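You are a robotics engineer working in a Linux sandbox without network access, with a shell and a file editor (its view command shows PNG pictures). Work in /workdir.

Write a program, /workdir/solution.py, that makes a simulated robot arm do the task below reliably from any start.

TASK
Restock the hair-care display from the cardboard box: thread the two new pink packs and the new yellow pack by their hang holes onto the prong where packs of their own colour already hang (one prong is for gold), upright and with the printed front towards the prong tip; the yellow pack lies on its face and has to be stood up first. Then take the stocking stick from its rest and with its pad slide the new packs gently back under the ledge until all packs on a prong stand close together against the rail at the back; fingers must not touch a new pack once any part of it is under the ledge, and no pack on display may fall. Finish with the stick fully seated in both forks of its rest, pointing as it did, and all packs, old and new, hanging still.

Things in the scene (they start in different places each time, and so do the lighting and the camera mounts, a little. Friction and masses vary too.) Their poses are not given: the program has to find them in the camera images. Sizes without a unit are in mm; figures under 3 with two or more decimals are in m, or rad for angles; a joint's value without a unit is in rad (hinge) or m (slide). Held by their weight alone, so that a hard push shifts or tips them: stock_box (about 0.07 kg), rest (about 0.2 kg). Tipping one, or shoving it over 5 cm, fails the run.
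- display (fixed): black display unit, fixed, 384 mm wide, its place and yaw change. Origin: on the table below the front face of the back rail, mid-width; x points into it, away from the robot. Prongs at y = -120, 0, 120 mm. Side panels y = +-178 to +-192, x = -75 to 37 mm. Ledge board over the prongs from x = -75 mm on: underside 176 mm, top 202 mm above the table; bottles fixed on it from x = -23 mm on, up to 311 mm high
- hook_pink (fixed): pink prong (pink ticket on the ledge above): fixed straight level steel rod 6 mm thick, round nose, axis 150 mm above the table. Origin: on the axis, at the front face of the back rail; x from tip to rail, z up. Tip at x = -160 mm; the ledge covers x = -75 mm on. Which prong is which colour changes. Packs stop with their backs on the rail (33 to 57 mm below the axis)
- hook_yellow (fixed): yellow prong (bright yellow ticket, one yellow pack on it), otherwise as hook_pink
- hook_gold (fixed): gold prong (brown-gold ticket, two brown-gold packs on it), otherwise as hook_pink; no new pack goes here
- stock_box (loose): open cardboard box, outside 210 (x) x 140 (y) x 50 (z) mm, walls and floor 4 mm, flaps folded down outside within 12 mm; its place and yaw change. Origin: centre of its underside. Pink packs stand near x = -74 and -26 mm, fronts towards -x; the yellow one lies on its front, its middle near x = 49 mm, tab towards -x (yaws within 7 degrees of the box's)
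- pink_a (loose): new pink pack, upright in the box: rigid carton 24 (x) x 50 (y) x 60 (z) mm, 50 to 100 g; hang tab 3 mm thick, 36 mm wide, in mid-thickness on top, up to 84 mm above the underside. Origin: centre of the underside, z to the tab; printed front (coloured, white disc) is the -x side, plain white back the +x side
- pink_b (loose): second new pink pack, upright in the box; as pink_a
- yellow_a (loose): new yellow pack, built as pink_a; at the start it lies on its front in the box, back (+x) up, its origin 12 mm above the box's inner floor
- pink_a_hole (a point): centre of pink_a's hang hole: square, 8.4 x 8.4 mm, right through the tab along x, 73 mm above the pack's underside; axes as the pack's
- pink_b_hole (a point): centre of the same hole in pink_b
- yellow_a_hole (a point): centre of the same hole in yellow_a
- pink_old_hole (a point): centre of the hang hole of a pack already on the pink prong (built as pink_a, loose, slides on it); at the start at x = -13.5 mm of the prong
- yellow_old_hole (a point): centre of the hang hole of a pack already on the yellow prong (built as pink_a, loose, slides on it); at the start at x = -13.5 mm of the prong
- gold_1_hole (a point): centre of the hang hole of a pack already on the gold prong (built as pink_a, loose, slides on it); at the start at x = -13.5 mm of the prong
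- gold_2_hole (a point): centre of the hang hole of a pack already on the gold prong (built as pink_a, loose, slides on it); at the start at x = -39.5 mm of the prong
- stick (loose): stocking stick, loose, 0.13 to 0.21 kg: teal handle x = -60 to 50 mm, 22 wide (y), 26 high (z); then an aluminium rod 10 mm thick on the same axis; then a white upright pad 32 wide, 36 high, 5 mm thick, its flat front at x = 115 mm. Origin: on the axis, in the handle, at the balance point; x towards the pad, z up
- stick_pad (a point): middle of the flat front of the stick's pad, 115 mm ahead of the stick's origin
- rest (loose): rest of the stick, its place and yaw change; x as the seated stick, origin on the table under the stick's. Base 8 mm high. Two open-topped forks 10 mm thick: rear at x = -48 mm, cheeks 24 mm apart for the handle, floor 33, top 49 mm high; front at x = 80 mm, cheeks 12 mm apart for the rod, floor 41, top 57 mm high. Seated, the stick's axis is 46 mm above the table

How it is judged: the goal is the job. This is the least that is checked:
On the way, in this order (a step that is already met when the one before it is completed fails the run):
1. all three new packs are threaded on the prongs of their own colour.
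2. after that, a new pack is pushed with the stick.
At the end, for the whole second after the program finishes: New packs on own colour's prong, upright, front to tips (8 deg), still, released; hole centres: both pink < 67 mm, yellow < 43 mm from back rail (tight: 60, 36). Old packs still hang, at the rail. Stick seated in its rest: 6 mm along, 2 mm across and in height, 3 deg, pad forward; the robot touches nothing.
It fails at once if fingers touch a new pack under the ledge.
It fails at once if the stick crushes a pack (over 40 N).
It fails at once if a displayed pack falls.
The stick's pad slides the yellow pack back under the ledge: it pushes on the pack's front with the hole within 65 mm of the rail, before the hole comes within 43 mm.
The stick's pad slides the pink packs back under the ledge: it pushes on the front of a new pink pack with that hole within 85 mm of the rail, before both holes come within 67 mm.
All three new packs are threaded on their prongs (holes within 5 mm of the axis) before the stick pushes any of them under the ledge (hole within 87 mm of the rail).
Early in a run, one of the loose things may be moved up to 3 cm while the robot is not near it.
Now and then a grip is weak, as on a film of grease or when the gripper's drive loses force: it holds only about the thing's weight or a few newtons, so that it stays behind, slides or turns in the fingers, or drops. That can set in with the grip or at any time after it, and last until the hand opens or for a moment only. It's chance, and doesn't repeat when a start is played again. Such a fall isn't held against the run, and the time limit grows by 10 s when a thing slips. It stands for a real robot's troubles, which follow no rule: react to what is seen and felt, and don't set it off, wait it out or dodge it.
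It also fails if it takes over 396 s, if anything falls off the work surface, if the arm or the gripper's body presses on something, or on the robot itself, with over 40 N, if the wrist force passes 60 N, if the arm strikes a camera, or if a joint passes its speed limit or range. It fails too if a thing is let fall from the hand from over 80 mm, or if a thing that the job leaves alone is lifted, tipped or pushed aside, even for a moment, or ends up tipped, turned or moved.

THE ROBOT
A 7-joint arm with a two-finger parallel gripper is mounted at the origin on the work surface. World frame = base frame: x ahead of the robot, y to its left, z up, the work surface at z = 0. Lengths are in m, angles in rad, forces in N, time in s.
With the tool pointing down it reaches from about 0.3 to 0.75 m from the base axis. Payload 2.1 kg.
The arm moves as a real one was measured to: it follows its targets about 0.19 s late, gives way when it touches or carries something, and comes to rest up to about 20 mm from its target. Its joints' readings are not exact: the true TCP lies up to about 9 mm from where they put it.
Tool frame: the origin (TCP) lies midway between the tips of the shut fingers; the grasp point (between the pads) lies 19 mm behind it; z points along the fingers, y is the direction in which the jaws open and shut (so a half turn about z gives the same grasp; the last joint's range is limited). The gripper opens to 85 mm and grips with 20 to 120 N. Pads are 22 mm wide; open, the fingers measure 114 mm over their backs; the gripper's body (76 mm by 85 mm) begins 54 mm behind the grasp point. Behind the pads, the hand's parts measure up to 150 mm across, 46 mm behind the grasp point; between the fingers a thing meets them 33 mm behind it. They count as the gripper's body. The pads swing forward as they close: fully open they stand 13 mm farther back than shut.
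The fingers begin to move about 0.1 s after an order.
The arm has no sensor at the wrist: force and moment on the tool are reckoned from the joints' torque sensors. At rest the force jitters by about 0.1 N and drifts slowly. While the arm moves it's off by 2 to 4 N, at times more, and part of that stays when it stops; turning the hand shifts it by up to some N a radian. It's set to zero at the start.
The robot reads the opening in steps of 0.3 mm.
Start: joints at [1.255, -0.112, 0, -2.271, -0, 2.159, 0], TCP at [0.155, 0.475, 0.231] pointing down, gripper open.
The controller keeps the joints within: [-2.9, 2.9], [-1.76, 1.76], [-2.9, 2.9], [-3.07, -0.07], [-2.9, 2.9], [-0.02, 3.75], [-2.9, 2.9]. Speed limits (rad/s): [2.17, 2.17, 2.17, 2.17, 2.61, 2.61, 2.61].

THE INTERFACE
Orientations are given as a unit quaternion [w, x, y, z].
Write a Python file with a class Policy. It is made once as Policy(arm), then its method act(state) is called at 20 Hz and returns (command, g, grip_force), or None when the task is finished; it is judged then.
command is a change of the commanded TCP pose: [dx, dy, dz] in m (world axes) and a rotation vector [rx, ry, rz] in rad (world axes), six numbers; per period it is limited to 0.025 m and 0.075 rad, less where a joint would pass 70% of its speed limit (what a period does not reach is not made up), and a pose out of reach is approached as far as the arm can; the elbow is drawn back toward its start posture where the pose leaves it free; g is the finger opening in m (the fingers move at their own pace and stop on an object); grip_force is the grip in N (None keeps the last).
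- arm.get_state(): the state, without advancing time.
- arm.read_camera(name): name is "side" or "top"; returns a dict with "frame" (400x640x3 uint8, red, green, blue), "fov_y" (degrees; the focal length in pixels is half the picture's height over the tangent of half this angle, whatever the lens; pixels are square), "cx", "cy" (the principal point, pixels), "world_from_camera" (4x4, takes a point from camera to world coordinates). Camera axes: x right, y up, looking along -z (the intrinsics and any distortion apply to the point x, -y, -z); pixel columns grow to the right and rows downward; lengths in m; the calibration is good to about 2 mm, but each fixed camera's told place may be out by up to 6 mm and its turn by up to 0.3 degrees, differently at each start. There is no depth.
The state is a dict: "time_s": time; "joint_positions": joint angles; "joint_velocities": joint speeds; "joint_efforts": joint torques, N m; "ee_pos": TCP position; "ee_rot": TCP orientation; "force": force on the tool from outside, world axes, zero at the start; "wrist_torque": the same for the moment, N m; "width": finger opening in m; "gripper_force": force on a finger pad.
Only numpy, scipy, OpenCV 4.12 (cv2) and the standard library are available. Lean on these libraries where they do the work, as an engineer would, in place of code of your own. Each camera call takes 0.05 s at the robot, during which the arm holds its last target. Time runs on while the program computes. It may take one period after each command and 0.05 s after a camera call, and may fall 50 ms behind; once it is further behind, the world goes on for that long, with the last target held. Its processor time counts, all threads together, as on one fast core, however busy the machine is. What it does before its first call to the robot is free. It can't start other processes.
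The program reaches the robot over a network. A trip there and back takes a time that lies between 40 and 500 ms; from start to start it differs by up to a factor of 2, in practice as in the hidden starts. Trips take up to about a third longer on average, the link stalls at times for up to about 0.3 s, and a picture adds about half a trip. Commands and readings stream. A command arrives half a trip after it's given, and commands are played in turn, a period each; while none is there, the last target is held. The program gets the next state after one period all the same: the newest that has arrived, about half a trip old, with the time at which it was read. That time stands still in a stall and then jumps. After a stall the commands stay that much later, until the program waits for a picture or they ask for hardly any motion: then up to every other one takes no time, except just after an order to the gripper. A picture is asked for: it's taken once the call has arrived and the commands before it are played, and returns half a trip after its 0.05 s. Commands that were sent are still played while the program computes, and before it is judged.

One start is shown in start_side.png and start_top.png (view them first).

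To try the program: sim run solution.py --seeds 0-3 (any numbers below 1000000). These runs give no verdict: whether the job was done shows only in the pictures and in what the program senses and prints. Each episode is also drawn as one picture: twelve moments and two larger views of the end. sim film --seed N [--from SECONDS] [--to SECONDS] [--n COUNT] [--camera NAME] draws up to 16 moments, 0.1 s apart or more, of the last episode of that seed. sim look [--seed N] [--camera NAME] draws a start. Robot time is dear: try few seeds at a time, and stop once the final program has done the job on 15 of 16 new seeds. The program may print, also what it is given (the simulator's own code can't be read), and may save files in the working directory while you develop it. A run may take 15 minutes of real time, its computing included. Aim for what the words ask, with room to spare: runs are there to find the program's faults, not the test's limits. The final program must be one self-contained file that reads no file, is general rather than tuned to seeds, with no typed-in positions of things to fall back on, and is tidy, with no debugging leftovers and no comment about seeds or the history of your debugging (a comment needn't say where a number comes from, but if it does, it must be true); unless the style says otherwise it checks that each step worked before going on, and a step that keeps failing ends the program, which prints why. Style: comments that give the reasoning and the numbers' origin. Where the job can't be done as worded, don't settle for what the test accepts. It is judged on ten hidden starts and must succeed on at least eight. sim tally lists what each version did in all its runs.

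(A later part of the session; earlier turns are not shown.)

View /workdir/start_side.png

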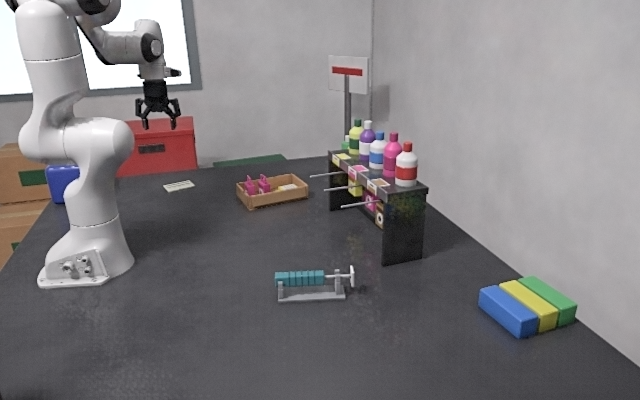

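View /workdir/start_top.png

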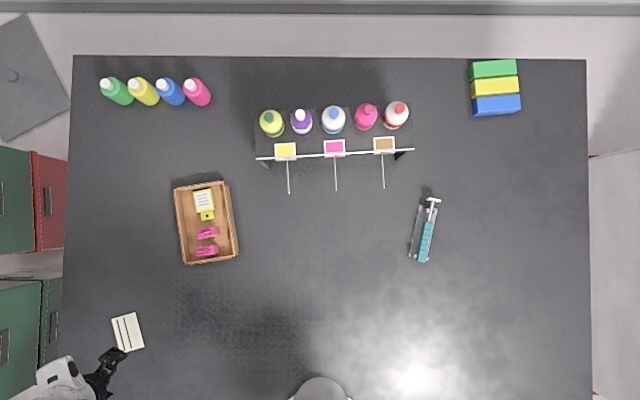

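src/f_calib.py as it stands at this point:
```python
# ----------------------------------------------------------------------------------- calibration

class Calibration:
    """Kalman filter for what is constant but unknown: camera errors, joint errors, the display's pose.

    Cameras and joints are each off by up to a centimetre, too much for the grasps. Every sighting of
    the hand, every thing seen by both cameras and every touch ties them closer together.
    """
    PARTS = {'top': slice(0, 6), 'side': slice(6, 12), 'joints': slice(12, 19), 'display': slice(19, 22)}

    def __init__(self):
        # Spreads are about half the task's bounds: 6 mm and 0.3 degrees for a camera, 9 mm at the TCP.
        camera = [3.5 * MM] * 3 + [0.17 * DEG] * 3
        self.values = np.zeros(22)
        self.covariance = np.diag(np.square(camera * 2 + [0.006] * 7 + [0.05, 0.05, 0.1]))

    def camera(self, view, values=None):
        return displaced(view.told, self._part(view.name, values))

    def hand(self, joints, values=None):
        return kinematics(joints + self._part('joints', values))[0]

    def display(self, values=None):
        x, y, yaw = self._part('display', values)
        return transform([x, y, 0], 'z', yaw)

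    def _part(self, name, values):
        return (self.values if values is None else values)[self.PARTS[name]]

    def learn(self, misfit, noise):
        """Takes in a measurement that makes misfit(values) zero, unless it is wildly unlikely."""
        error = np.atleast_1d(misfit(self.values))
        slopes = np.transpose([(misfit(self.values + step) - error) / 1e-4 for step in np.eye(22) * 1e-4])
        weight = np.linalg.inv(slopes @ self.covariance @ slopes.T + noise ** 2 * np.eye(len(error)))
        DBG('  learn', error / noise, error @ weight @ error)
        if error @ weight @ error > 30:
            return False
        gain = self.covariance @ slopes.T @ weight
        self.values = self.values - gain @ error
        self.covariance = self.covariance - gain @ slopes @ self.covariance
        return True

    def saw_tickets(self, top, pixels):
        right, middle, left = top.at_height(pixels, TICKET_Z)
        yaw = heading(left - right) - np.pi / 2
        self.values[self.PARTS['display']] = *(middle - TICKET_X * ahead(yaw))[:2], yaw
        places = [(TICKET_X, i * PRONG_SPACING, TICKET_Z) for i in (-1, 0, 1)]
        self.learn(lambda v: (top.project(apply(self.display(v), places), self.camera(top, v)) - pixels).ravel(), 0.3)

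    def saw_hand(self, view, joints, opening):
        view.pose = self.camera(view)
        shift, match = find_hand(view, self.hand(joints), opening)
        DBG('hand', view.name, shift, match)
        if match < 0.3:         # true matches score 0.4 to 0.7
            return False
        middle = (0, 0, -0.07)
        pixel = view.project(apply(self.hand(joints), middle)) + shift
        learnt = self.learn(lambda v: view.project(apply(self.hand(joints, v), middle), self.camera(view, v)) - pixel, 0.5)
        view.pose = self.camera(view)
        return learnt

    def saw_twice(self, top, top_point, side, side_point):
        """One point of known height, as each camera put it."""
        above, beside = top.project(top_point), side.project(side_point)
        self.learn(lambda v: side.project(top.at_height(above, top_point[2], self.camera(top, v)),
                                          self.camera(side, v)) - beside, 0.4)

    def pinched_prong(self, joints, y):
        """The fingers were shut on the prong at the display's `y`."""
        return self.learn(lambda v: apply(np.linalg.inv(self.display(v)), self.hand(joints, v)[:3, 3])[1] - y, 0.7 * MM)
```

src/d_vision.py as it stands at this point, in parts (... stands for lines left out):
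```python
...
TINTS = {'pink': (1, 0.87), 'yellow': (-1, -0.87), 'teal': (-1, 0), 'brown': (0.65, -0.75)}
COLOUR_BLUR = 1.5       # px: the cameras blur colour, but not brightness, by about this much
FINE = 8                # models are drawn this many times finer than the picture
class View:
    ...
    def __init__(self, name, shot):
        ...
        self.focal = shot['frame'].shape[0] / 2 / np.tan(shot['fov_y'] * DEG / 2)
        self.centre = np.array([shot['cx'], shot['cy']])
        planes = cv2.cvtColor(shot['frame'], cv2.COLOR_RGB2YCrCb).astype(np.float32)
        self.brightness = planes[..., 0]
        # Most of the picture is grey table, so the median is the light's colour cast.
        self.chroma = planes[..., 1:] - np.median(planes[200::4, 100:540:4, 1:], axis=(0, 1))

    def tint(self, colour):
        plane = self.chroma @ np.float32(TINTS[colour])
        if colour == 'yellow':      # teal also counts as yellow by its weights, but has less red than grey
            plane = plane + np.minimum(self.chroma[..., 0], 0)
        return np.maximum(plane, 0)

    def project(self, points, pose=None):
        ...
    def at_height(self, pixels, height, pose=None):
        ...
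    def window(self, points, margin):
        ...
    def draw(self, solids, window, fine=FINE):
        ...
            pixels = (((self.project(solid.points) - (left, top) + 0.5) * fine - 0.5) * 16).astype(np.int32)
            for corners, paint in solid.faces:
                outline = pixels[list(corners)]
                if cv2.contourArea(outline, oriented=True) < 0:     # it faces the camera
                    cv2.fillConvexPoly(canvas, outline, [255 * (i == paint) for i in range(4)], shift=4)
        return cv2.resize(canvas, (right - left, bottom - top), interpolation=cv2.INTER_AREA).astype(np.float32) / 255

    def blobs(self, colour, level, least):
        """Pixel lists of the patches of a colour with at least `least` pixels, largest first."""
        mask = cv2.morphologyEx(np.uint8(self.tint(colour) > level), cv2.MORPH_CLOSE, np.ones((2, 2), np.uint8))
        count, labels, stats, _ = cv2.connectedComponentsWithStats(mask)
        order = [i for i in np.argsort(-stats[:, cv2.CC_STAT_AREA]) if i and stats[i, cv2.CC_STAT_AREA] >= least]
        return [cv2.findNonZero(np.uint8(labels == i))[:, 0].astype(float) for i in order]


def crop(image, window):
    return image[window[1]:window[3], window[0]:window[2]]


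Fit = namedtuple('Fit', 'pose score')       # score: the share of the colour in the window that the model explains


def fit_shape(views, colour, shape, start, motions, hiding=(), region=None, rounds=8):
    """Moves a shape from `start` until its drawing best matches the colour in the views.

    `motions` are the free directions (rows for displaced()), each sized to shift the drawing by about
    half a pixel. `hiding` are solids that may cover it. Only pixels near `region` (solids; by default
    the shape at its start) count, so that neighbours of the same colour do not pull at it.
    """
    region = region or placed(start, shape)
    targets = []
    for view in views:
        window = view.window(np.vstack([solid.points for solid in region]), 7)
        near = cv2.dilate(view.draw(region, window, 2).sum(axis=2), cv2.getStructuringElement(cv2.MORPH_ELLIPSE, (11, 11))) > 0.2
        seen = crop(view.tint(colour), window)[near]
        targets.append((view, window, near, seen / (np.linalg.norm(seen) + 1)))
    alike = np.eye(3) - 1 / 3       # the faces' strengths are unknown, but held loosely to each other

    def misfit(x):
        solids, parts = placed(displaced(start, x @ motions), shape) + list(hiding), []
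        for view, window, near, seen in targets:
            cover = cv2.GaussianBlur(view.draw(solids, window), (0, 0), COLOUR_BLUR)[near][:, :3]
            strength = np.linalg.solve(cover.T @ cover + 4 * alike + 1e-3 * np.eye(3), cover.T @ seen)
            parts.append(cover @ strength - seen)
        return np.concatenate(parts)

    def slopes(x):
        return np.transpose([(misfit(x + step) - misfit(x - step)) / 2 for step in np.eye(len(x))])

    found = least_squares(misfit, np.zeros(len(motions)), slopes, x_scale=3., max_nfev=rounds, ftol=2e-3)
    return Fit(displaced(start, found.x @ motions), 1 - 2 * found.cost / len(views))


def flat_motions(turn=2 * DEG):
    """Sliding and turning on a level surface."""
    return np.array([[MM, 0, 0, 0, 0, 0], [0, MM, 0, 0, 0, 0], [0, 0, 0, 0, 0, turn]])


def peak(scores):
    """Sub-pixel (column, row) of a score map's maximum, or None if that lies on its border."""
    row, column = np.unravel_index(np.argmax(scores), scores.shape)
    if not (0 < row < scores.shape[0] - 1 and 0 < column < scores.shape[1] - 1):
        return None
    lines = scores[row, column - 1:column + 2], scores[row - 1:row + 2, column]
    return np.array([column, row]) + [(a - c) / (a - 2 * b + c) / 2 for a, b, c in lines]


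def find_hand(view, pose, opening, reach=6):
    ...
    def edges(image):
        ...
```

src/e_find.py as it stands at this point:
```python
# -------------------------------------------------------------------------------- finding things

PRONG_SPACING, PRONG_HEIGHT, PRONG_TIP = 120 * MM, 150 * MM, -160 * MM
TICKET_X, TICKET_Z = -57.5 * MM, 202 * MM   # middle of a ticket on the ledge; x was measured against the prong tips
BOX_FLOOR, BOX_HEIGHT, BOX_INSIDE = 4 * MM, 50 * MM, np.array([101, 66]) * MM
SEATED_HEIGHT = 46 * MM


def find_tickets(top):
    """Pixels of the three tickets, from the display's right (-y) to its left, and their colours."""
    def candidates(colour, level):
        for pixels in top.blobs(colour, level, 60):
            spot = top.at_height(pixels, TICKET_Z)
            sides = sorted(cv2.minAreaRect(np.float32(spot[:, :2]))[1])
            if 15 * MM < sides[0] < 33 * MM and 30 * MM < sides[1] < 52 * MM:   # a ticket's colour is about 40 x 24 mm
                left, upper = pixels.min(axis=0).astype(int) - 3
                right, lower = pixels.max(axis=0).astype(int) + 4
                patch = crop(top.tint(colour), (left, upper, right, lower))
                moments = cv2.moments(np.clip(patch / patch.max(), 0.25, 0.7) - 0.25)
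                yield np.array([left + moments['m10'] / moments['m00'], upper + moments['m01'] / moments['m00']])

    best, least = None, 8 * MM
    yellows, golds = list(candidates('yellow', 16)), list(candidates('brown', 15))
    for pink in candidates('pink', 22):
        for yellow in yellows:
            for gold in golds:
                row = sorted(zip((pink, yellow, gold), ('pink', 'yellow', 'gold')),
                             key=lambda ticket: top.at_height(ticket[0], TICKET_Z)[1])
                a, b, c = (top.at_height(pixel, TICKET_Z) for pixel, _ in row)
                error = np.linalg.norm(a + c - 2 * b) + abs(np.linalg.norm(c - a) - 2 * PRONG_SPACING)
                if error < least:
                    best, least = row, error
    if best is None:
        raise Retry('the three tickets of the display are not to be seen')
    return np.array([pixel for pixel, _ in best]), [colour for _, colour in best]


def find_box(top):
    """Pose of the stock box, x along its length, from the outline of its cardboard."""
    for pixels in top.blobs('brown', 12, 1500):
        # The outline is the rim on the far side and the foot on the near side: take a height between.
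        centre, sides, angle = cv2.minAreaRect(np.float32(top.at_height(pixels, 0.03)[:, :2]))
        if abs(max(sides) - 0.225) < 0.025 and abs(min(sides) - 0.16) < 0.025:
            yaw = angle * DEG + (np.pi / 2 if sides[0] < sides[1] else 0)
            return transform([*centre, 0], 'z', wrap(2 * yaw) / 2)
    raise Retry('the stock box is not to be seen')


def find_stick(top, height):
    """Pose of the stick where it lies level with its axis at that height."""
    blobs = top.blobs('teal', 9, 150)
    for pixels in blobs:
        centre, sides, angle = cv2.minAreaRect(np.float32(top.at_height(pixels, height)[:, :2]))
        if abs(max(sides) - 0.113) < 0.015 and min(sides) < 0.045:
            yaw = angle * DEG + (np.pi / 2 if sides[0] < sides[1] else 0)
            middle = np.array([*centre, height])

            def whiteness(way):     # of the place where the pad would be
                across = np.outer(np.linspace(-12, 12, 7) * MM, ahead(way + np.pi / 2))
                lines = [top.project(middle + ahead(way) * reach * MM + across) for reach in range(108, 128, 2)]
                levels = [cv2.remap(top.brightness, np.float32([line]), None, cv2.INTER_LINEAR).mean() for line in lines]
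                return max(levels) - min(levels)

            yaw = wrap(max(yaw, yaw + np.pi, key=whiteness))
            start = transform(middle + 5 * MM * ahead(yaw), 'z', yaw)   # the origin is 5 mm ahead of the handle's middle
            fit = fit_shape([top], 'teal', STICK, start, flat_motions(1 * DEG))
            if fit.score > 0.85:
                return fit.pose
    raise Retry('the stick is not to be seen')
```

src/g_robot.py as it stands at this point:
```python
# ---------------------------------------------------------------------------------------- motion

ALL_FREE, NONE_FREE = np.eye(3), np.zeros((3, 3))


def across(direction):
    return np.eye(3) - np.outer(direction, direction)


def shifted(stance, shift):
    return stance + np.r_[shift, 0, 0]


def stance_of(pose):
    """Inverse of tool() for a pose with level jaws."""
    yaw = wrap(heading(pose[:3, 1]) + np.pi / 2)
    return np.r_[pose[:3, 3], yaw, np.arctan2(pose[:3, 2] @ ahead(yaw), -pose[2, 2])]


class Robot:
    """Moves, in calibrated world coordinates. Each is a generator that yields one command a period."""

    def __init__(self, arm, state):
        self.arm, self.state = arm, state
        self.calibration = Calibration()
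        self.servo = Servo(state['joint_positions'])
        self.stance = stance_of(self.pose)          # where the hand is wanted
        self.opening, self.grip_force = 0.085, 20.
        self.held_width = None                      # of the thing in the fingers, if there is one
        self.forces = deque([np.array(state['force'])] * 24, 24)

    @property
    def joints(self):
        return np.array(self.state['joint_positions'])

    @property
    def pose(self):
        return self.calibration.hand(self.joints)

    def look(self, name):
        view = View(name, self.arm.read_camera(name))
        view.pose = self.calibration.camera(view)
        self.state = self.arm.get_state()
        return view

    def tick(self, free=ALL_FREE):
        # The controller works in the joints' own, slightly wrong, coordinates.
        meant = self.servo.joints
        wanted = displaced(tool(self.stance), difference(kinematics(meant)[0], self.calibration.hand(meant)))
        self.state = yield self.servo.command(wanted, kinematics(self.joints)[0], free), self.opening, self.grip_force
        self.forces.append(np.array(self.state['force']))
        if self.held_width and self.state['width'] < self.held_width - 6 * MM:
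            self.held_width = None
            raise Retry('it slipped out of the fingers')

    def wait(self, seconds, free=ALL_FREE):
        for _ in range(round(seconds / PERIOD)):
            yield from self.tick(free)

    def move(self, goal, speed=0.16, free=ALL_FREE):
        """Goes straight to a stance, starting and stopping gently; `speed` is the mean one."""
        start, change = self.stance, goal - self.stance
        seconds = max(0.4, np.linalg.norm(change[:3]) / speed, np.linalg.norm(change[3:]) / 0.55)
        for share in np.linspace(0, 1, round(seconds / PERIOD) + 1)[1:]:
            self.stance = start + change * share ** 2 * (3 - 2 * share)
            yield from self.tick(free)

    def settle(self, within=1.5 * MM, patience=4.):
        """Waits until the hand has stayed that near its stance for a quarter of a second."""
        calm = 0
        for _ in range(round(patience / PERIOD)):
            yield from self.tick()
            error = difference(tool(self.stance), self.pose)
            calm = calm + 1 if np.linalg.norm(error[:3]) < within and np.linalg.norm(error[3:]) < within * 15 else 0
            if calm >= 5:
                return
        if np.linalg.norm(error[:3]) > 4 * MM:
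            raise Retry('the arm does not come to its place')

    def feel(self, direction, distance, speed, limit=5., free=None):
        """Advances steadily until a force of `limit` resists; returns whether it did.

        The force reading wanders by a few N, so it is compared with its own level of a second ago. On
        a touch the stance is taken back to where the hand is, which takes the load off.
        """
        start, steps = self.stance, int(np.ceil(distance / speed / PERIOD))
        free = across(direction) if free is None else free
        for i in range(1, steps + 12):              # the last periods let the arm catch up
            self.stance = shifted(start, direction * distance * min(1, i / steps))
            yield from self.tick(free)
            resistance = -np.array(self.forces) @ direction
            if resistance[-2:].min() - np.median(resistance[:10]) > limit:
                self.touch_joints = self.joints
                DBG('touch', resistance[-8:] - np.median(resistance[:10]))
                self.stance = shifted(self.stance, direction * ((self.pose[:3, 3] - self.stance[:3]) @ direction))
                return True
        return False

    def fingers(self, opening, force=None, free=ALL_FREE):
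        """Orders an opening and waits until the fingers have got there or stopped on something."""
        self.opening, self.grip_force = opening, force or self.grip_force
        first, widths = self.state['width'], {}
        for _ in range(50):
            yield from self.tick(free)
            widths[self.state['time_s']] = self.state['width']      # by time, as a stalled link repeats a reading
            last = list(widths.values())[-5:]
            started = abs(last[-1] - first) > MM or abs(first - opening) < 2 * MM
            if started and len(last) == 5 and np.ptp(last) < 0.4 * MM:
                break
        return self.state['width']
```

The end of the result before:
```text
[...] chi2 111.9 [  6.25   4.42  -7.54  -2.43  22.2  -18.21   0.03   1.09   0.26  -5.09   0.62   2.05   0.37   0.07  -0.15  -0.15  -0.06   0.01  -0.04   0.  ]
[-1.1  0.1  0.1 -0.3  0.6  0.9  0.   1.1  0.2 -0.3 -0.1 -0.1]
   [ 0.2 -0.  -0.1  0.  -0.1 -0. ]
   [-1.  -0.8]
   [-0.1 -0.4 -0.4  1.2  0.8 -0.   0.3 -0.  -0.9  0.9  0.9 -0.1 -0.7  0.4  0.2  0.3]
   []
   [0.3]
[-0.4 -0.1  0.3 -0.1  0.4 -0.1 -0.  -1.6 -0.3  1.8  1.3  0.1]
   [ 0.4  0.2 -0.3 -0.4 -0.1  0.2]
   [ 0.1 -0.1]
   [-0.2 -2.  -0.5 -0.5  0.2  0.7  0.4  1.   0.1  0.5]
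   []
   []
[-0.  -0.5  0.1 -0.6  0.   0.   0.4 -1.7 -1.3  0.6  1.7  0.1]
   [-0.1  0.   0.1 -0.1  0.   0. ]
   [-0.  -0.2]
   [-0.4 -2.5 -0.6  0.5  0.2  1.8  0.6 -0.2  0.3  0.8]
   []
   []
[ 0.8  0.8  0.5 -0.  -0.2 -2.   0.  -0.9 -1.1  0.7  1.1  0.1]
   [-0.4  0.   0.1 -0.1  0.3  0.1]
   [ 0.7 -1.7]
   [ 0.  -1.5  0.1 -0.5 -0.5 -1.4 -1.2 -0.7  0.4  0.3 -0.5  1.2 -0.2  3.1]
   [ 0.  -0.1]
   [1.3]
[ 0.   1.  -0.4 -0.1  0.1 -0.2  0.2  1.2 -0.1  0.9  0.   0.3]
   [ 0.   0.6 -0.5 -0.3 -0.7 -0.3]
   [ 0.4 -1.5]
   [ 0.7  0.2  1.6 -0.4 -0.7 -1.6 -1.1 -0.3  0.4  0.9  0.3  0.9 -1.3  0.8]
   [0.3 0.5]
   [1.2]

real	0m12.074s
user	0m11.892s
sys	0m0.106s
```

```bash
cd /workdir; python3 - <<'E'
s=open('src/f_calib.py').read()
s=s.replace("""'joints': slice(12, 19), 'display': slice(19, 22)}""","""'joints': slice(12, 19), 'tcp': slice(19, 22),
             'display': slice(22, 25)}""")
s=s.replace("""        self.values = np.zeros(22)
        self.covariance = np.diag(np.square(camera * 2 + [0.006] * 7 + [0.05, 0.05, 0.1]))""","""        self.values = np.r_[np.zeros(12), np.array([0, 0, 0, -4, 17, -18, 0, 0, 0, -4]) * 1e-3, 0, 0, 0]
        self.covariance = np.diag(np.square(camera * 2 + [0.006] * 7 + [MM, MM, 2 * MM, 0.05, 0.05, 0.1]))""")
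s=s.replace("""        return kinematics(joints + self._part('joints', values))[0]""","""        pose = kinematics(joints + self._part('joints', values))[0]
        pose[:3, 3] = apply(pose, self._part('tcp', values))
        return pose""").replace("np.eye(22)","np.eye(25)")
open('src/f_calib.py','w').write(s)
s=open('src/d_vision.py').read()
s=s.replace("hiding=(), region=None, rounds=8","hiding=()").replace("max_nfev=rounds","max_nfev=8")
s=s.replace("""Only pixels near `region` (solids; by default
    the shape at its start) count, so that neighbours of the same colour do not pull at it.""","""Only pixels within 5 of the shape at its
    start count, so that neighbours of the same colour do not pull at it.""")
s=s.replace("    region = region or placed(start, shape)\n    targets = []","    region, targets = placed(start, shape), []")
s=s.replace("""        near = cv2.dilate(view.draw(region, window, 2).sum(axis=2), cv2.getStructuringElement(cv2.MORPH_ELLIPSE, (11, 11))) > 0.2
        seen = crop(view.tint(colour), window)[near]
        targets.append((view, window, near, seen / (np.linalg.norm(seen) + 1)))
""","""        near = cv2.dilate(view.draw(region, window, 2).sum(axis=2), DISC) > 0.2
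        targets.append((view, window, near, view.tint(colour, window)[near]))
    total = np.sqrt(sum(seen @ seen for *_, seen in targets))
    if total < 30:      # a pack gives several hundred even in dim light
        return Fit(start, 0.)
""").replace("return np.concatenate(parts)","return np.concatenate(parts) / total").replace("found.cost / len(views)","found.cost")
s=s.replace("""    def tint(self, colour):
        plane = self.chroma @ np.float32(TINTS[colour])""","""    def tint(self, colour, window=None):
        \"\"\"How strongly each pixel shows the colour.\"\"\"
        chroma = crop(self.chroma, window) if window else self.chroma
        plane = chroma @ np.float32(TINTS[colour])""").replace("np.minimum(self.chroma[..., 0], 0)","np.minimum(chroma[..., 0], 0)")
s=s.replace("FINE = 8  ","DISC = cv2.getStructuringElement(cv2.MORPH_ELLIPSE, (11, 11))\nFINE = 8  ")
s=s.replace('''    def blobs(self, colour, level, least):
        """Pixel lists of the patches of a colour with at least `least` pixels, largest first."""
        mask = cv2.morphologyEx(np.uint8(self.tint(colour) > level), cv2.MORPH_CLOSE, np.ones((2, 2), np.uint8))
''','''    def blobs(self, colour, level, least, ignoring=()):
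        """Pixel lists of the patches of a colour with at least `least` pixels, largest first."""
        mask = np.uint8(self.tint(colour) > level)
        for solid in ignoring:
            outline = cv2.convexHull(np.int32(self.project(solid.points).round()))
            cv2.fillConvexPoly(mask, outline, 0)
            cv2.polylines(mask, [outline], True, 0, 5)
''')
s=s.replace('''def peak(scores)''','''def gripped_motions(hand):
    """Sliding and turning between the pads of a hand."""
    across_jaws = hand[:3, 1]
    return np.array([[*hand[:3, 0] * MM, 0, 0, 0], [*hand[:3, 2] * MM, 0, 0, 0], [0, 0, 0, *across_jaws * 2 * DEG]])


def side_motions(pose):
    """The two shifts that the side camera sees of a thing: along its x, and up."""
    return np.array([[*pose[:3, 0] * MM, 0, 0, 0], [0, 0, MM, 0, 0, 0]])


def peak(scores)''')
open('src/d_vision.py','w').write(s)
s=open('src/c_shapes.py').read()
s=s.replace("\n\n\ndef bar(","""
BOX_WALLS = [block(xs, ys, (0, 50), plain=True) for xs, ys in (
    ((-105, 105), (-72, -66)), ((-105, 105), (66, 72)), ((-107, -101), (-70, 70)), ((101, 107), (-70, 70)))]
DISPLAY_TOP = [block((-80, 40), (-195, 195), (176, 311), plain=True)]      # the ledge with its bottles


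def bar(""")
open('src/c_shapes.py','w').write(s)
s=open('src/e_find.py').read()
s=s.replace("patch = crop(top.tint(colour), (left, upper, right, lower))","patch = top.tint(colour, (left, upper, right, lower))")
s+='''def in_box(box, point):
    return bool(np.all(np.abs(apply(np.linalg.inv(box), point)[:2]) < BOX_INSIDE + 5 * MM))


# The ways a pack can rest: Euler angles (YX) before any yaw, and its origin's height above the floor.
# The lying ones have the tab towards -x.
RESTS = {'upright': ((0, 0), 0), 'on front': ((-90, 0), 12), 'on back': ((-90, 180), 12),
         'on left': ((-90, -90), 25), 'on right': ((-90, 90), 25)}
Resting = namedtuple('Resting', 'pose way yaw score')


def fit_resting(views, colour, pixels, way, yaw, box, hiding=()):
    """Fits a pack that rests in a given way to a patch of colour in the first (top) view."""
    (pitch, spin), height = RESTS[way]
    pose = transform(axes='ZYZ', angles=[yaw, pitch * DEG, spin * DEG])
    middle = pose[:3, :3] @ (0, 0, (55 if way == 'upright' else 42) * MM)       # of the colour seen from above
    spot = views[0].at_height(pixels.mean(axis=0), height * MM + middle[2] + 8 * MM)
    pose[:3, 3] = *(spot - middle)[:2], height * MM + BOX_FLOOR * in_box(box, spot)
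    fit = Fit(pose, 0)
    for _ in range(2):      # the second round has a better-placed window
        fit = fit_shape(views, colour, PACK, fit.pose, flat_motions(3 * DEG), hiding)
    turn = difference(fit.pose, pose)[5]
    return Resting(fit.pose, way, wrap(yaw + turn), fit.score)


def find_packs(top, side, colour, box, display, hanging, expected):
    """The packs of a colour that rest on the table or in the box, nearest to the robot first.

    `expected` lists the (way, yaw) that such a pack should have. Only if none of them explains a
    patch is every way of resting tried, in both views.
    """
    packs = []
    for pixels in top.blobs(colour, {'pink': 22, 'yellow': 12}[colour], 60, placed(display, DISPLAY_TOP) + hanging):
        spot = top.at_height(pixels.mean(axis=0), 0.03)
        if apply(np.linalg.inv(display), spot)[0] > 0 or not 0.22 < np.linalg.norm(spot[:2]) < 0.78:
            continue        # behind the display's front or out of reach: other goods
        best = max((fit_resting([top], colour, pixels, *guess, box) for guess in expected), key=lambda p: p.score)
        DBG('pack', colour, len(pixels), best.way, best.pose[:3, 3] * 1e3, best.yaw / DEG, best.score)
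        if best.score < 0.9:
            edge = cv2.minAreaRect(np.float32(top.at_height(pixels, 0.03)[:, :2]))[2] * DEG
            hiding = placed(box, BOX_WALLS) + [Solid(s.points, [(f, PLAIN) for f, _ in s.faces]) for s in hanging]
            fits = [fit_resting([top, side], colour, pixels, way, edge + quarter * np.pi / 2, box, hiding)
                    for way in RESTS for quarter in range(4)]
            # Front and back can both be out of sight; then the expected facing decides.
            best = max(fits, key=lambda p: p.score + 0.005 * max(np.cos(p.yaw - yaw) for _, yaw in expected))
            DBG('  search', [(p.way, round(p.yaw / DEG), round(p.score, 3)) for p in sorted(fits, key=lambda p: -p.score)[:5]])
        if best.score > 0.6:
            packs.append(best)
    return sorted(packs, key=lambda pack: pack.pose[0, 3])


'''
open('src/e_find.py','w').write(s)
s=open('src/g_robot.py').read()
s=s.replace("                self.touch_joints = self.joints\n","")
open('src/g_robot.py','w').write(s)
E
cat > src/h_job.py <<'E'
# --------------------------------------------------------------------------------------- the job

HOLE = np.array([0, 0, 73 * MM])
PACK_THICKNESS, PAD_FRONT, GRASP_POINT = 24 * MM, 115 * MM, 19 * MM
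NEW_PACKS = {'pink': 2, 'yellow': 1}
# A small lean keeps the wrist clear of the ledge and bottles. From about 25 degrees on the wrist
# straightens and the arm swings about, so that much is used only briefly, or far out where it is safe.
WORK_TILT, LYING_TILT, SHOW_TILT = 12 * DEG, 25 * DEG, 28 * DEG
SURVEY = np.array([0.30, 0, 0.22, 0, 0])    # drawn in and up: from here the arm hides nothing from either camera
PUSH_HEIGHT = 113 * MM      # the pad then covers the rail's height (93 to 117) and stays 16 mm below the prong
TRIES = 5


class Job:
    def __init__(self, robot):
        self.robot, self.calibration = robot, robot.calibration
        self.prong_y = {}                                       # by colour, in the display's frame
        self.pinches = {}                                       # by colour: the joints when shut on that prong
        self.hung = {colour: [] for colour in NEW_PACKS}        # x of the new packs' holes, in the display's frame
        self.expected = {}                                      # by colour: how a pack that was handled should rest
        self.grip = None                                        # pose of the held thing in the tool frame
        self.seat = None                                        # the joints and grip with the stick in its rest
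        self.box = self.top = self.side = None

    def run(self):
        yield from self.persist('find the display', self.find_display)
        yield from self.show_hand(+1)
        for colour in sorted(NEW_PACKS, key=self.prong_y.get, reverse=True):
            yield from self.persist(f'find the {colour} prong by touch', self.pinch_prong, colour)
        yield from self.survey()
        for colour, count in NEW_PACKS.items():     # pink first: they stand in the way of the yellow one
            for _ in range(count):
                yield from self.persist(f'hang a {colour} pack', self.hang_pack, colour)
        yield from self.persist('push the packs home and put the stick back', self.use_stick, sorted(NEW_PACKS, key=self.prong_y.get))
        print('done: three packs hung and pushed home, stick in its rest')

    def persist(self, name, step, *arguments):
        """Does a step, starting it again from a clear view and an empty hand when it goes wrong."""
        for attempt in range(TRIES):
            try:
                if attempt:
                    yield from self.recover()
                return (yield from step(*arguments))
            except Retry as trouble:
                print(f'{self.robot.state["time_s"]:.0f} s, {name}: {trouble}')
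        raise Failure(f'could not {name} in {TRIES} tries')

    # Places are worked out anew each time, as the calibration keeps improving.

    @property
    def display(self):
        return self.calibration.display()

    @property
    def inward(self):
        return self.display[:3, 0]

    def at_display(self, x, y, z):
        """A pose square to the display."""
        return self.display @ transform([x, y, z])

    def in_display(self, point):
        return apply(np.linalg.inv(self.display), point)

    def prong_line(self, colour):
        """The prong's y where the fingers felt it: good to about 0.2 mm for this hand, whatever the calibration."""
        return self.in_display(self.calibration.hand(self.pinches[colour])[:3, 3])[1]

    def free_spot(self):
        """Bare table, between box and rest and 140 mm before the prong tips."""
        return apply(self.display, [PRONG_TIP - 0.14, -0.05, 0])

    def hanging(self, colours=NEW_PACKS):
        height = PRONG_HEIGHT - HOLE[2] - 1.2 * MM      # the hole is 2.4 mm wider than the prong
        return [solid for colour in colours for x in self.hung[colour]
                for solid in placed(self.at_display(x, self.prong_y[colour], height), PACK)]

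    def holding_at(self, pose):
        """The stance that puts the held thing at a pose."""
        return stance_of(pose @ np.linalg.inv(self.grip))

    # Looking

    def find_display(self):
        robot = self.robot
        yield from robot.tick()
        top, side = robot.look('top'), robot.look('side')
        pixels, colours = find_tickets(top)
        self.prong_y = {colour: (i - 1) * PRONG_SPACING for i, colour in enumerate(colours)}
        self.calibration.saw_tickets(top, pixels)
        self.locate_stick(top, side)
        self.calibration.saw_hand(side, robot.joints, robot.state['width'])

    def locate_stick(self, top, side):
        """The seated stick's pose. Its known height also ties the two cameras together."""
        stick = find_stick(top, SEATED_HEIGHT)
        fit = Fit(stick, 0)
        for _ in range(2):
            fit = fit_shape([side], 'teal', STICK, fit.pose, side_motions(stick), placed(fit.pose, REAR_CHEEKS))
        DBG('stick', stick[:3, 3] * 1e3, heading(stick[:3, 0]) / DEG, (fit.pose - stick)[:3, 3] * 1e3, fit.score)
        if fit.score > 0.8:
            self.calibration.saw_twice(top, stick[:3, 3], side, fit.pose[:3, 3])
        return stick

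    def show_hand(self, side):
        """Holds the open hand out, left (+1) or right (-1), leaning enough for the top camera to see it."""
        robot, bearing = self.robot, side * 24 * DEG
        robot.opening = 0.085
        yield from robot.move(np.r_[0.46 * ahead(bearing) + 0.15 * UP, bearing, SHOW_TILT])
        yield from robot.wait(1)
        for name in ('top', 'side'):
            self.calibration.saw_hand(robot.look(name), robot.joints, robot.state['width'])

    def survey(self):
        robot = self.robot
        yield from robot.move(SURVEY, 0.2)
        yield from robot.wait(0.2)
        self.top, self.side = robot.look('top'), robot.look('side')
        self.box = find_box(self.top)
        DBG('box', self.box[:2, 3] * 1e3, heading(self.box[:3, 0]) / DEG)

    def look_in_hand(self, colour, shape, others=()):
        """The held thing's pose in the tool frame as the side camera sees it, or None if it is not near self.grip."""
        robot = self.robot
        side = robot.look('side')
        self.calibration.saw_hand(side, robot.joints, robot.state['width'])
        hand = robot.pose
        hiding = placed(hand, hand_shape(robot.state['width'])) + list(others)
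        fit = Fit(hand @ self.grip, 0)
        for _ in range(2):
            fit = fit_shape([side], colour, shape, fit.pose, gripped_motions(hand), hiding)
        DBG('in hand', colour, difference(fit.pose, hand @ self.grip) * [1e3, 1e3, 1e3, 57, 57, 57], fit.score)
        return np.linalg.inv(hand) @ fit.pose if fit.score > 0.7 else None

    # Finding a prong by touch

    def pinch_prong(self, colour):
        """Shuts the fingers lightly on the prong. The arm gives way until it is centred on it."""
        robot, y = self.robot, self.prong_y[colour]
        robot.opening = 0.04
        # The prong meets the pads 25 mm behind the tips, near the height at which a held pack has its hole.
        stance = np.r_[apply(self.display, [PRONG_TIP + 16 * MM, y, PRONG_HEIGHT - 25 * MM]), heading(self.inward), WORK_TILT]
        before = shifted(stance, -45 * MM * self.inward)
        yield from robot.move(before)
        yield from robot.settle(4 * MM)
        if (yield from robot.feel(self.inward, 45 * MM, 0.035, 8.)):
            raise Retry('something is in the way')
        sideways = self.display[:3, 1]
        width = yield from robot.fingers(0, 20., across(sideways))
        joints = robot.joints
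        DBG('pinch', width * 1e3, self.in_display(robot.pose[:3, 3]) * 1e3)
        robot.yield_along(sideways)
        yield from robot.fingers(0.04, free=NONE_FREE)
        yield from robot.move(before, 0.08)
        if not (3.5 * MM < width < 6.5 * MM and self.calibration.pinched_prong(joints, y)):
            raise Retry(f'the fingers shut to {width / MM:.1f} mm, not on the 6 mm prong')
        self.pinches[colour] = joints

    # Picking up and setting down

    def pick(self, stance, pose, width, clearance, force):
        """Comes down along the fingers and grips the thing at `pose`, which is `width` wide."""
        robot, fingers = self.robot, tool(stance)[:3, 2]
        robot.opening = width + 2 * clearance
        yield from robot.move(shifted(stance, -0.07 * fingers))
        yield from robot.settle(2 * MM)
        self.calibration.saw_hand(robot.look('side'), robot.joints, robot.state['width'])
        if (yield from robot.feel(fingers, 0.07, 0.035, 7.)):
            raise Retry('the fingers met something on the way down')
        yield from robot.settle(1 * MM)
        closed = yield from robot.fingers(0, force, NONE_FREE)
        DBG('grip', closed * 1e3, robot.state['gripper_force'], difference(robot.pose, tool(stance)) * 1e3)
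        if abs(closed - width) > 2.5 * MM:
            raise Retry(f'the fingers shut to {closed / MM:.0f} mm, not {width / MM:.0f}')
        robot.held_width = closed
        # The pads centre the thing and square it, so only where it lies between them is left to the pictures.
        hand = robot.pose
        self.grip = np.linalg.inv(tool(np.r_[hand[:3, 3], stance[3], stance_of(hand)[4]])) @ pose
        self.grip[1, 3] = 0

    def pick_pack(self, pack):
        """Grips a pack and lifts it clear. Returns whether it is held the right way for threading."""
        robot = self.robot
        if pack.way == 'upright':
            # Mid-carton is hidden behind the finger, and the tab stays 15 mm short of the palm.
            tilt, width = WORK_TILT, 50 * MM
            tcp = apply(pack.pose, [-3 * MM, 0, 46 * MM]) + GRASP_POINT * tool([0, 0, 0, pack.yaw, tilt])[:3, 2]
        else:
            # From the tab's end, as the hand must still be above the table after a quarter turn. With the
            # tips 5 mm off the floor the knuckles pass over the box's rim.
            tilt, width = LYING_TILT, 50 * MM if pack.way in ('on front', 'on back') else PACK_THICKNESS
            tcp = apply(pack.pose, [0, 0, 37 * MM]) - 5 * MM * UP
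        stance, reversed_hand = within_wrist_range(np.r_[tcp, pack.yaw, tilt])
        boxed = in_box(self.box, tcp)
        yield from self.pick(stance, pack.pose, width, (8 if boxed else 12) * MM, 50.)
        # Carried low, a pack that slips has not far to fall.
        yield from robot.move(shifted(robot.stance, UP * (BOX_HEIGHT + 12 * MM if boxed else 15 * MM)), 0.06)
        if boxed:
            beside = apply(self.box, [min(apply(np.linalg.inv(self.box), tcp)[0], -0.03), -0.14, robot.stance[2]])
            beside -= self.inward * max(0, self.in_display(beside)[0] - PRONG_TIP + 0.09)
            yield from robot.move(np.r_[beside, robot.stance[3], np.clip(robot.stance[4], -WORK_TILT, WORK_TILT)], 0.13)
        return pack.way == 'upright' and not reversed_hand

    def stand_up(self, colour, pack):
        """Sets the held pack upright on the free spot, side-on to the display so that it can be gripped afresh."""
        robot, spot = self.robot, self.free_spot()
        # The hand ends up nearly level if the pack was lying. It then reaches in from the left, along
        # the display's front, where there is room for the wrist; so it first turns, and only then leans.
        turn = 1 if self.grip[0, 2] < 0 else -1
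        yaw = heading(self.inward) + turn * np.pi / 2
        tilt = np.arctan2(self.grip[0, 2], -self.grip[2, 2])       # that which makes the pack's z point up
        high = spot + UP * max(0.075, -self.grip[2, 3] + 0.03)
        yield from robot.move(np.r_[high, yaw, 0])
        yield from robot.move(np.r_[high, yaw, tilt])
        standing = tool(robot.stance) @ self.grip
        self.expected[colour] = ('upright', heading(standing[:3, 0]))
        yield from robot.move(shifted(robot.stance, UP * (12 * MM - standing[2, 3])), 0.06)
        yield from robot.settle(2 * MM)
        self.check_grip(colour)
        if not (yield from robot.feel(-UP, 22 * MM, 0.012)):
            raise Retry('the pack did not meet the table')
        yield from self.release(24 * MM)
        yield from robot.move(shifted(robot.stance, -0.06 * tool(robot.stance)[:3, 2]), 0.08)
        yield from robot.move(np.r_[robot.stance[:2], 0.16, yaw, 0])

    def release(self, wider):
        robot = self.robot
        robot.held_width = None
        yield from robot.wait(0.3, NONE_FREE)
        yield from robot.fingers(robot.state['width'] + wider, free=NONE_FREE)

    def check_grip(self, colour):
        """Returns the held pack's pose in the tool frame as seen now; it must not have slid or turned much."""
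        seen = self.look_in_hand(colour, PACK)
        if seen is None:
            raise Retry('the pack is no longer where it was gripped')
        slid = np.linalg.norm(apply(seen, [0, 0, 30 * MM]) - apply(self.grip, [0, 0, 30 * MM]))
        turned = np.linalg.norm(difference(seen, self.grip)[3:])
        if slid > 7 * MM or turned > 9 * DEG:
            self.grip = seen
            raise Retry(f'the pack slid {slid / MM:.0f} mm and turned {turned / DEG:.0f} degrees in the fingers')
        return seen

    # Hanging a pack

    def hang_pack(self, colour):
        for _ in range(3):      # at worst: stand it up, turn it round, hang it
            along_box = heading(self.box[:3, 0])
            expected = [('upright' if colour == 'pink' else 'on front', along_box)]
            expected += [self.expected[colour]] if colour in self.expected else []
            packs = find_packs(self.top, self.side, colour, self.box, self.display, self.hanging(), expected)
            if not packs:
                raise Retry('no loose pack of that colour is to be seen')
            pack = min(packs, key=lambda p: in_box(self.box, p.pose[:3, 3]))    # a stray one first: it is in the way
            if (yield from self.pick_pack(pack)):
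                self.expected[colour] = ('upright', heading(self.inward))
                yield from self.measure_height(colour)
                yield from self.thread(colour)
                yield from self.survey()
                return self.check_hanging(colour)
            yield from self.stand_up(colour, pack)
            yield from self.survey()
        raise Retry('the pack does not stay standing')

    def measure_height(self, colour):
        """Touches the held pack to the table near its prong: its hole is then exactly 77 mm below the prong."""
        robot = self.robot
        # A little towards the middle, as the box or the rest can stand close to the outer prongs.
        low = self.at_display(PRONG_TIP - 35 * MM, 0.6 * self.prong_y[colour], 12 * MM)
        yield from robot.move(self.holding_at(low), 0.13)
        yield from robot.settle(2 * MM)
        self.check_grip(colour)
        if not (yield from robot.feel(-UP, 22 * MM, 0.012)):
            raise Retry('the pack did not meet the table')
        pack = robot.pose @ self.grip
        error = apply(pack, PACK[0].points[:8])[:, 2].min()
        DBG('height error', error * 1e3)
        self.grip = np.linalg.inv(robot.pose) @ displaced(pack, np.r_[-error * UP, 0, 0, 0])

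    def thread(self, colour):
        """Slides the held pack onto its prong and lets go, well short of the ledge."""
        robot = self.robot
        # 28 mm on, a pack is safe from slipping off, and one that it pushes ahead stops 21 mm short of the ledge.
        depth, run_up = 28 * MM, 10 * MM
        yield from robot.move(shifted(robot.stance, 55 * MM * UP), 0.08)
        # The prong's round nose takes in errors of about 2.5 mm; after that, a ring of other places is tried.
        for dy, dz in [(0, 0), (0, 2.5), (0, -2.5), (2.5, 0), (-2.5, 0)]:
            start = self.holding_at(self.at_display(PRONG_TIP - run_up, self.prong_line(colour) + dy * MM,
                                                    PRONG_HEIGHT - HOLE[2] + dz * MM))
            yield from robot.move(start, 0.05)
            if dy or dz:
                yield from robot.settle()
                self.check_grip(colour)
            yield from robot.settle(0.6 * MM)
            blocked = yield from robot.feel(self.inward, run_up + depth, 0.012, steer=run_up)
            hole = self.in_display(apply(robot.pose @ self.grip, HOLE))
            DBG('thread', blocked, (hole - [PRONG_TIP, self.prong_line(colour), PRONG_HEIGHT]) * 1e3, robot.state['force'])
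            if not blocked or hole[0] > PRONG_TIP + 15 * MM:
                break
        else:
            yield from robot.move(start, 0.05)
            raise Retry('the prong does not find the hole')
        yield from self.release(16 * MM)
        self.hung[colour] = [max(x, hole[0] + PACK_THICKNESS) for x in self.hung[colour]] + [hole[0]]
        yield from robot.move(shifted(robot.stance, -0.065 * self.inward), 0.07)

    def check_hanging(self, colour):
        """The side camera must show this colour's new packs at the prong's height."""
        others = [Solid(s.points, [(f, PLAIN) for f, _ in s.faces]) for s in self.hanging(set(NEW_PACKS) - {colour})]
        fit = fit_shape([self.side], colour, self.hanging([colour]), np.eye(4), side_motions(self.display), others)
        DBG('hanging', fit.pose[:3, 3] * 1e3, fit.score)
        if fit.score < 0.6 or np.linalg.norm(fit.pose[:3, 3]) > 9 * MM:
            self.hung[colour].pop()
            raise Retry('the pack is not on the prong')

    # The stick

    def use_stick(self, unpushed):
        """Takes the stick, pushes the packs of each colour still in `unpushed`, and puts it back."""
        robot = self.robot
        stick = self.locate_stick(self.top, self.side)
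        yield from self.show_hand(-1)
        stick = find_stick(self.recalibrated(self.top), SEATED_HEIGHT)
        # At the balance point, so that its weight does not turn it; the pads span the handle's whole height.
        yaw = heading(stick[:3, 0])
        tcp = apply(stick, [0, 0, 3 * MM]) + GRASP_POINT * tool([0, 0, 0, yaw, WORK_TILT])[:3, 2]
        yield from self.pick(np.r_[tcp, yaw, WORK_TILT], stick, 22 * MM, 10 * MM, 70.)
        yield from robot.wait(0.3, NONE_FREE)
        self.grip = self.look_in_hand('teal', STICK, placed(stick, REAR_CHEEKS))
        self.seat = robot.joints, self.grip
        robot.stance = stance_of(robot.pose)
        yield from robot.move(shifted(robot.stance, 45 * MM * UP), 0.03)
        while unpushed:
            yield from self.push(unpushed[0])
            unpushed.pop(0)
        yield from self.seat_stick()
        yield from self.survey()
        end = self.locate_stick(self.top, self.side)

    def recalibrated(self, view):
        view.pose = self.calibration.camera(view)
        return view

    def stick_stance(self, pad_x, y):
        return self.holding_at(self.at_display(pad_x - PAD_FRONT, y, PUSH_HEIGHT))

    def push(self, colour):
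        """Slides one prong's packs back with the pad until they stand against the rail."""
        robot, y, clear = self.robot, self.prong_line(colour), PRONG_TIP - 15 * MM
        home = -(NEW_PACKS[colour] + 1) * PACK_THICKNESS        # of the front pack's face, with one old pack behind
        here = self.in_display(apply(robot.pose @ self.grip, [PAD_FRONT, 0, 0]))
        if here[0] > clear + 5 * MM:        # draw back before going sideways past the prongs
            yield from robot.move(shifted(robot.stance, (clear - here[0]) * self.inward))
        yield from robot.move(self.stick_stance(clear, y), 0.13)
        yield from robot.settle(2 * MM)
        self.look_in_hand('teal', STICK)
        # Sliding takes under 1 N. The last stretch is slow, so that the force stays near 10 N despite the delay.
        slow = 14 * MM
        stopped = yield from robot.feel(self.inward, home - slow - clear, 0.025, 7., pause=False)
        stopped = stopped or (yield from robot.feel(self.inward, 2 * slow, 0.007))
        pad = self.in_display(apply(robot.pose @ self.grip, [PAD_FRONT, 0, 0]))
        DBG('push', colour, stopped, pad * 1e3, home * 1e3)
        yield from robot.move(shifted(robot.stance, -8 * MM * self.inward), 0.02)
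        yield from robot.move(self.stick_stance(clear, y), 0.08)
        yield from robot.settle(3 * MM)
        self.look_in_hand('teal', STICK)
        self.hung[colour] = []

    def seat_stick(self):
        robot = self.robot
        joints, grip = self.seat

        def seated():
            return self.calibration.hand(joints) @ grip

        above = shifted(self.holding_at(seated()), 45 * MM * UP)
        back = max(0, self.in_display(apply(seated(), [PAD_FRONT, 0, 0]))[0] - PRONG_TIP + 15 * MM)
        yield from robot.move(shifted(above, -back * self.inward), 0.13)
        yield from robot.move(shifted(above, -18 * MM * UP), 0.05)
        yield from robot.settle(1 * MM)
        self.grip = self.look_in_hand('teal', STICK)
        yield from robot.move(shifted(self.holding_at(seated()), 25 * MM * UP), 0.05)
        yield from robot.settle(0.5 * MM)
        touched = yield from robot.feel(-UP, 33 * MM, 0.01, steer=9 * MM)
        DBG('seat', touched, difference(robot.pose @ self.grip, seated()) * 1e3)
        yield from self.release(20 * MM)
        yield from robot.move(shifted(robot.stance, 0.06 * UP), 0.06)

    def recover(self):
        raise Failure('no recovery yet')
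        yield


def within_wrist_range(stance):
    """The stance, or the same grip with the hand turned half round if joint 7 needs that; and which it is."""
    bearing = heading(stance)
    offset = wrap(stance[3] - bearing)
    if abs(offset) < 2.2:       # joint 7 reaches 2.9, and a lean can use up 0.6 of that
        return np.r_[stance[:3], bearing + offset, stance[4]], False
    return np.r_[stance[:3], bearing + wrap(offset + np.pi), -stance[4]], True


class Policy:
    def __init__(self, arm):
        self.arm, self.robot, self.steps = arm, None, None

    def act(self, state):
        try:
            if self.steps is None:
                self.robot = Robot(self.arm, state)
                self.steps = Job(self.robot).run()
                return next(self.steps)
            return self.steps.send(state)
        except (Failure, Retry) as reason:
            print('giving up:', reason)
        except StopIteration:
            pass
        return None
E
python3 - <<'E'
s=open('/workdir/src/g_robot.py').read()
a=s.index('    def feel(');b=s.index('    def fingers(')
s=s[:a]+'''    def feel(self, direction, distance, speed, limit=5., steer=np.inf, pause=True):
        """Advances steadily until a force of `limit` resists; returns whether one did.

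        The force reading wanders by a few N, so it is compared with its own level of a second ago.
        Sideways errors are corrected only over the first `steer` of the way: after that the thing
        is guided by its contacts. With `pause` the arm is given time to catch up at the end.
        """
        start, steps = self.stance, int(np.ceil(distance / speed / PERIOD))
        for i in range(1, steps + (12 if pause else 1)):
            self.stance = shifted(start, direction * distance * min(1, i / steps))
            gone = (self.pose[:3, 3] - start[:3]) @ direction
            yield from self.tick(across(direction) if gone < steer else NONE_FREE)
            resistance = -np.array(self.forces) @ direction
            if resistance[-2:].min() - np.median(resistance[:10]) > limit:
                DBG('touch', resistance[-8:] - np.median(resistance[:10]))
                self.yield_along(direction)
                return True
        return False

    def yield_along(self, direction):
        """Takes the stance back to where a contact holds the hand, which takes the load off."""
        self.stance = shifted(self.stance, direction * ((self.pose[:3, 3] - self.stance[:3]) @ direction))

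'''+s[b:]
open('/workdir/src/g_robot.py','w').write(s)
E
cat > /tmp/t.py <<'E'
exec(open('dv.py').read())
# kinematic rehearsal of the stand-up path
def path(pts):
    q=np.array([0,-.8,0,-2.8,0,2,0.]);cur=np.array([.3,0,.22,0,0])
    for i in range(200): q=q+joint_step(q,tool(cur))*.3
    for g in pts:
        g=np.array(g,float)*[1,1,1,DEG,DEG];n=int(20*max(.4,np.linalg.norm((g-cur)[:3])/.16,np.linalg.norm((g-cur)[3:])/.55));mx=0;mg=9
        for u in np.r_[np.linspace(0,1,n),np.ones(30)]:
            d=joint_step(q,tool(cur+(g-cur)*u*u*(3-2*u)));q=q+d;mx=max(mx,abs(d).max());mg=min(mg,(q-JOINT_LOW).min(),(JOINT_HIGH-q).min())
        cur=g;print('  ',q,'step %.3f margin %.2f'%(mx,mg))
for x,y in ((.53,.27),(.6,.34)):
  for yaw in (-22,0,10,22):
    print(x,yaw);path([[x-.03,y,.075,yaw,25],[x,y,.011,yaw,25],[x,y,.073,yaw,25],[.47,.16,.073,yaw,12]]+([[.43,-.05,.075,90,0],[.43,-.05,.075,90,-65],[.43,-.05,.037,90,-65],[.43,0,.16,90,0],[.3,0,.22,0,0],[.43,-.05,.027,90,12],[.54,.07,.04,0,12]] if yaw==22 else []))
print('flip');path([[.43,-.05,.075,-90,0],[.43,-.05,.037,-90,65]])
for yaw in (-22,0,10,22): print(yaw);path([[.385,.27,.1,yaw,12],[.4,.27,.03,yaw,12]])
E
python3 /tmp/t.py
```

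```text
0.53 -22
   [ 0.3   0.27  0.25 -2.31 -0.99  2.64  1.79] step 0.108 margin 0.20
   [ 0.41  0.47  0.1  -2.18 -1.11  2.72  1.89] step 0.044 margin 0.76
   [ 0.43  0.32  0.09 -2.23 -0.91  2.67  1.71] step 0.036 margin 0.84
   [ 0.25  0.11  0.09 -2.54 -0.42  2.78  1.11] step 0.067 margin 0.53
0.53 0
   [ 0.28  0.25  0.18 -2.38 -1.11  2.89  1.49] step 0.113 margin 0.20
   [ 0.37  0.47  0.04 -2.22 -1.32  2.95  1.68] step 0.049 margin 0.69
   [ 0.34  0.3   0.09 -2.31 -1.02  2.9   1.39] step 0.058 margin 0.76
   [ 0.14  0.1   0.17 -2.58 -0.31  2.87  0.6 ] step 0.086 margin 0.49
0.53 10
   [ 0.3   0.25  0.11 -2.41 -1.1   3.    1.3 ] step 0.113 margin 0.20
   [ 0.38  0.48 -0.02 -2.22 -1.38  3.07  1.56] step 0.058 margin 0.66
   [ 0.3   0.3   0.1  -2.34 -1.01  3.    1.19] step 0.073 margin 0.68
   [ 0.06  0.1   0.25 -2.59 -0.21  2.89  0.33] step 0.089 margin 0.48
0.53 22
   [ 0.39  0.25 -0.01 -2.46 -0.85  3.15  0.85] step 0.088 margin 0.20
   [ 0.58  0.49 -0.25 -2.3  -0.99  3.28  1.01] step 0.055 margin 0.46
   [ 0.26  0.31  0.1  -2.38 -0.8   3.12  0.76] step 0.085 margin 0.47
   [-0.05  0.1   0.36 -2.6  -0.08  2.9  -0.01] step 0.077 margin 0.47
   [-0.16  0.    0.05 -2.62 -0.    2.63 -1.69] step 0.062 margin 0.45
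   [ 0.33  0.42  0.07 -2.31 -1.06  1.8  -0.37] step 0.065 margin 0.44
   [ 0.36  0.52  0.03 -2.27 -1.07  1.84 -0.32] step 0.022 margin 0.76
   [ 0.08 -0.21 -0.08 -2.58 -0.02  2.37 -1.55] step 0.055 margin 0.48
   [-0.1  -0.78  0.1  -2.86  0.08  2.08 -0.07] step 0.039 margin 0.21
   [-0.01  0.17 -0.15 -2.56  0.5   2.64 -2.18] step 0.071 margin 0.17
   [ 0.47  0.3  -0.3  -2.43  0.21  2.92 -0.01] step 0.062 margin 0.51
0.6 -22
   [ 0.48  0.48  0.14 -1.97 -0.82  2.54  1.65] step 0.074 margin 0.21
   [ 0.53  0.67  0.05 -1.84 -0.85  2.62  1.67] step 0.040 margin 1.09
   [ 0.53  0.54  0.06 -1.88 -0.75  2.55  1.57] step 0.027 margin 1.09
   [ 0.28  0.11  0.06 -2.54 -0.42  2.78  1.1 ] step 0.038 margin 0.53
0.6 0
   [ 0.46  0.44  0.09 -2.08 -0.84  2.8   1.29] step 0.060 margin 0.21
   [ 0.49  0.64  0.01 -1.94 -0.9   2.87  1.34] step 0.042 margin 0.88
   [ 0.46  0.5   0.07 -2.   -0.77  2.79  1.2 ] step 0.029 margin 0.88
   [ 0.19  0.1   0.12 -2.58 -0.29  2.87  0.59] step 0.039 margin 0.49
0.6 10
   [ 0.46  0.43  0.06 -2.12 -0.77  2.91  1.04] step 0.054 margin 0.21
   [ 0.49  0.63 -0.02 -1.98 -0.83  2.98  1.1 ] step 0.042 margin 0.77
   [ 0.43  0.49  0.07 -2.03 -0.7   2.89  0.96] step 0.029 margin 0.77
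   [ 0.15  0.1   0.17 -2.6  -0.18  2.89  0.31] step 0.040 margin 0.47
0.6 22
   [ 0.44  0.43  0.05 -2.17 -0.54  3.02  0.62] step 0.040 margin 0.21
   [ 0.47  0.63 -0.01 -2.03 -0.56  3.09  0.64] step 0.043 margin 0.66
   [ 0.4   0.49  0.08 -2.08 -0.49  2.99  0.54] step 0.030 margin 0.66
   [ 0.11  0.1   0.2  -2.6  -0.02  2.9  -0.05] step 0.036 margin 0.47
   [-0.12  0.   -0.   -2.62  0.    2.63 -1.69] step 0.060 margin 0.45
   [ 0.35  0.42  0.06 -2.31 -1.05  1.8  -0.37] step 0.064 margin 0.44
   [ 0.37  0.52  0.03 -2.28 -1.07  1.84 -0.32] step 0.022 margin 0.76
   [ 0.08 -0.21 -0.09 -2.58 -0.03  2.37 -1.55] step 0.055 margin 0.48
   [-0.1  -0.78  0.1  -2.86  0.08  2.08 -0.07] step 0.039 margin 0.21
   [-0.01  0.17 -0.15 -2.56  0.5   2.64 -2.18] step 0.071 margin 0.17
   [ 0.47  0.3  -0.3  -2.43  0.21  2.92 -0.01] step 0.062 margin 0.51
flip
   [-0.19  0.    0.07 -2.62 -0.    2.63  1.46] step 0.040 margin 0.21
   [ 0.34  0.53  0.05 -2.27 -1.08  1.83  2.82] step 0.069 margin 0.07
-22
   [ 0.35 -0.01  0.31 -2.58 -0.38  2.65  1.37] step 0.062 margin 0.19
   [ 0.47  0.22  0.13 -2.52 -0.62  2.79  1.55] step 0.060 margin 0.49
0
   [ 0.38 -0.03  0.25 -2.64 -0.31  2.76  0.91] step 0.042 margin 0.19
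   [ 0.47  0.21  0.09 -2.57 -0.6   2.92  1.13] step 0.072 margin 0.43
10
   [ 0.41 -0.04  0.22 -2.66 -0.25  2.8   0.67] step 0.034 margin 0.18
   [ 0.48  0.2   0.07 -2.59 -0.54  2.97  0.89] step 0.071 margin 0.41
22
   [ 0.45 -0.04  0.17 -2.68 -0.13  2.83  0.36] step 0.034 margin 0.18
   [ 0.5   0.2   0.05 -2.62 -0.36  3.02  0.52] step 0.057 margin 0.39
```

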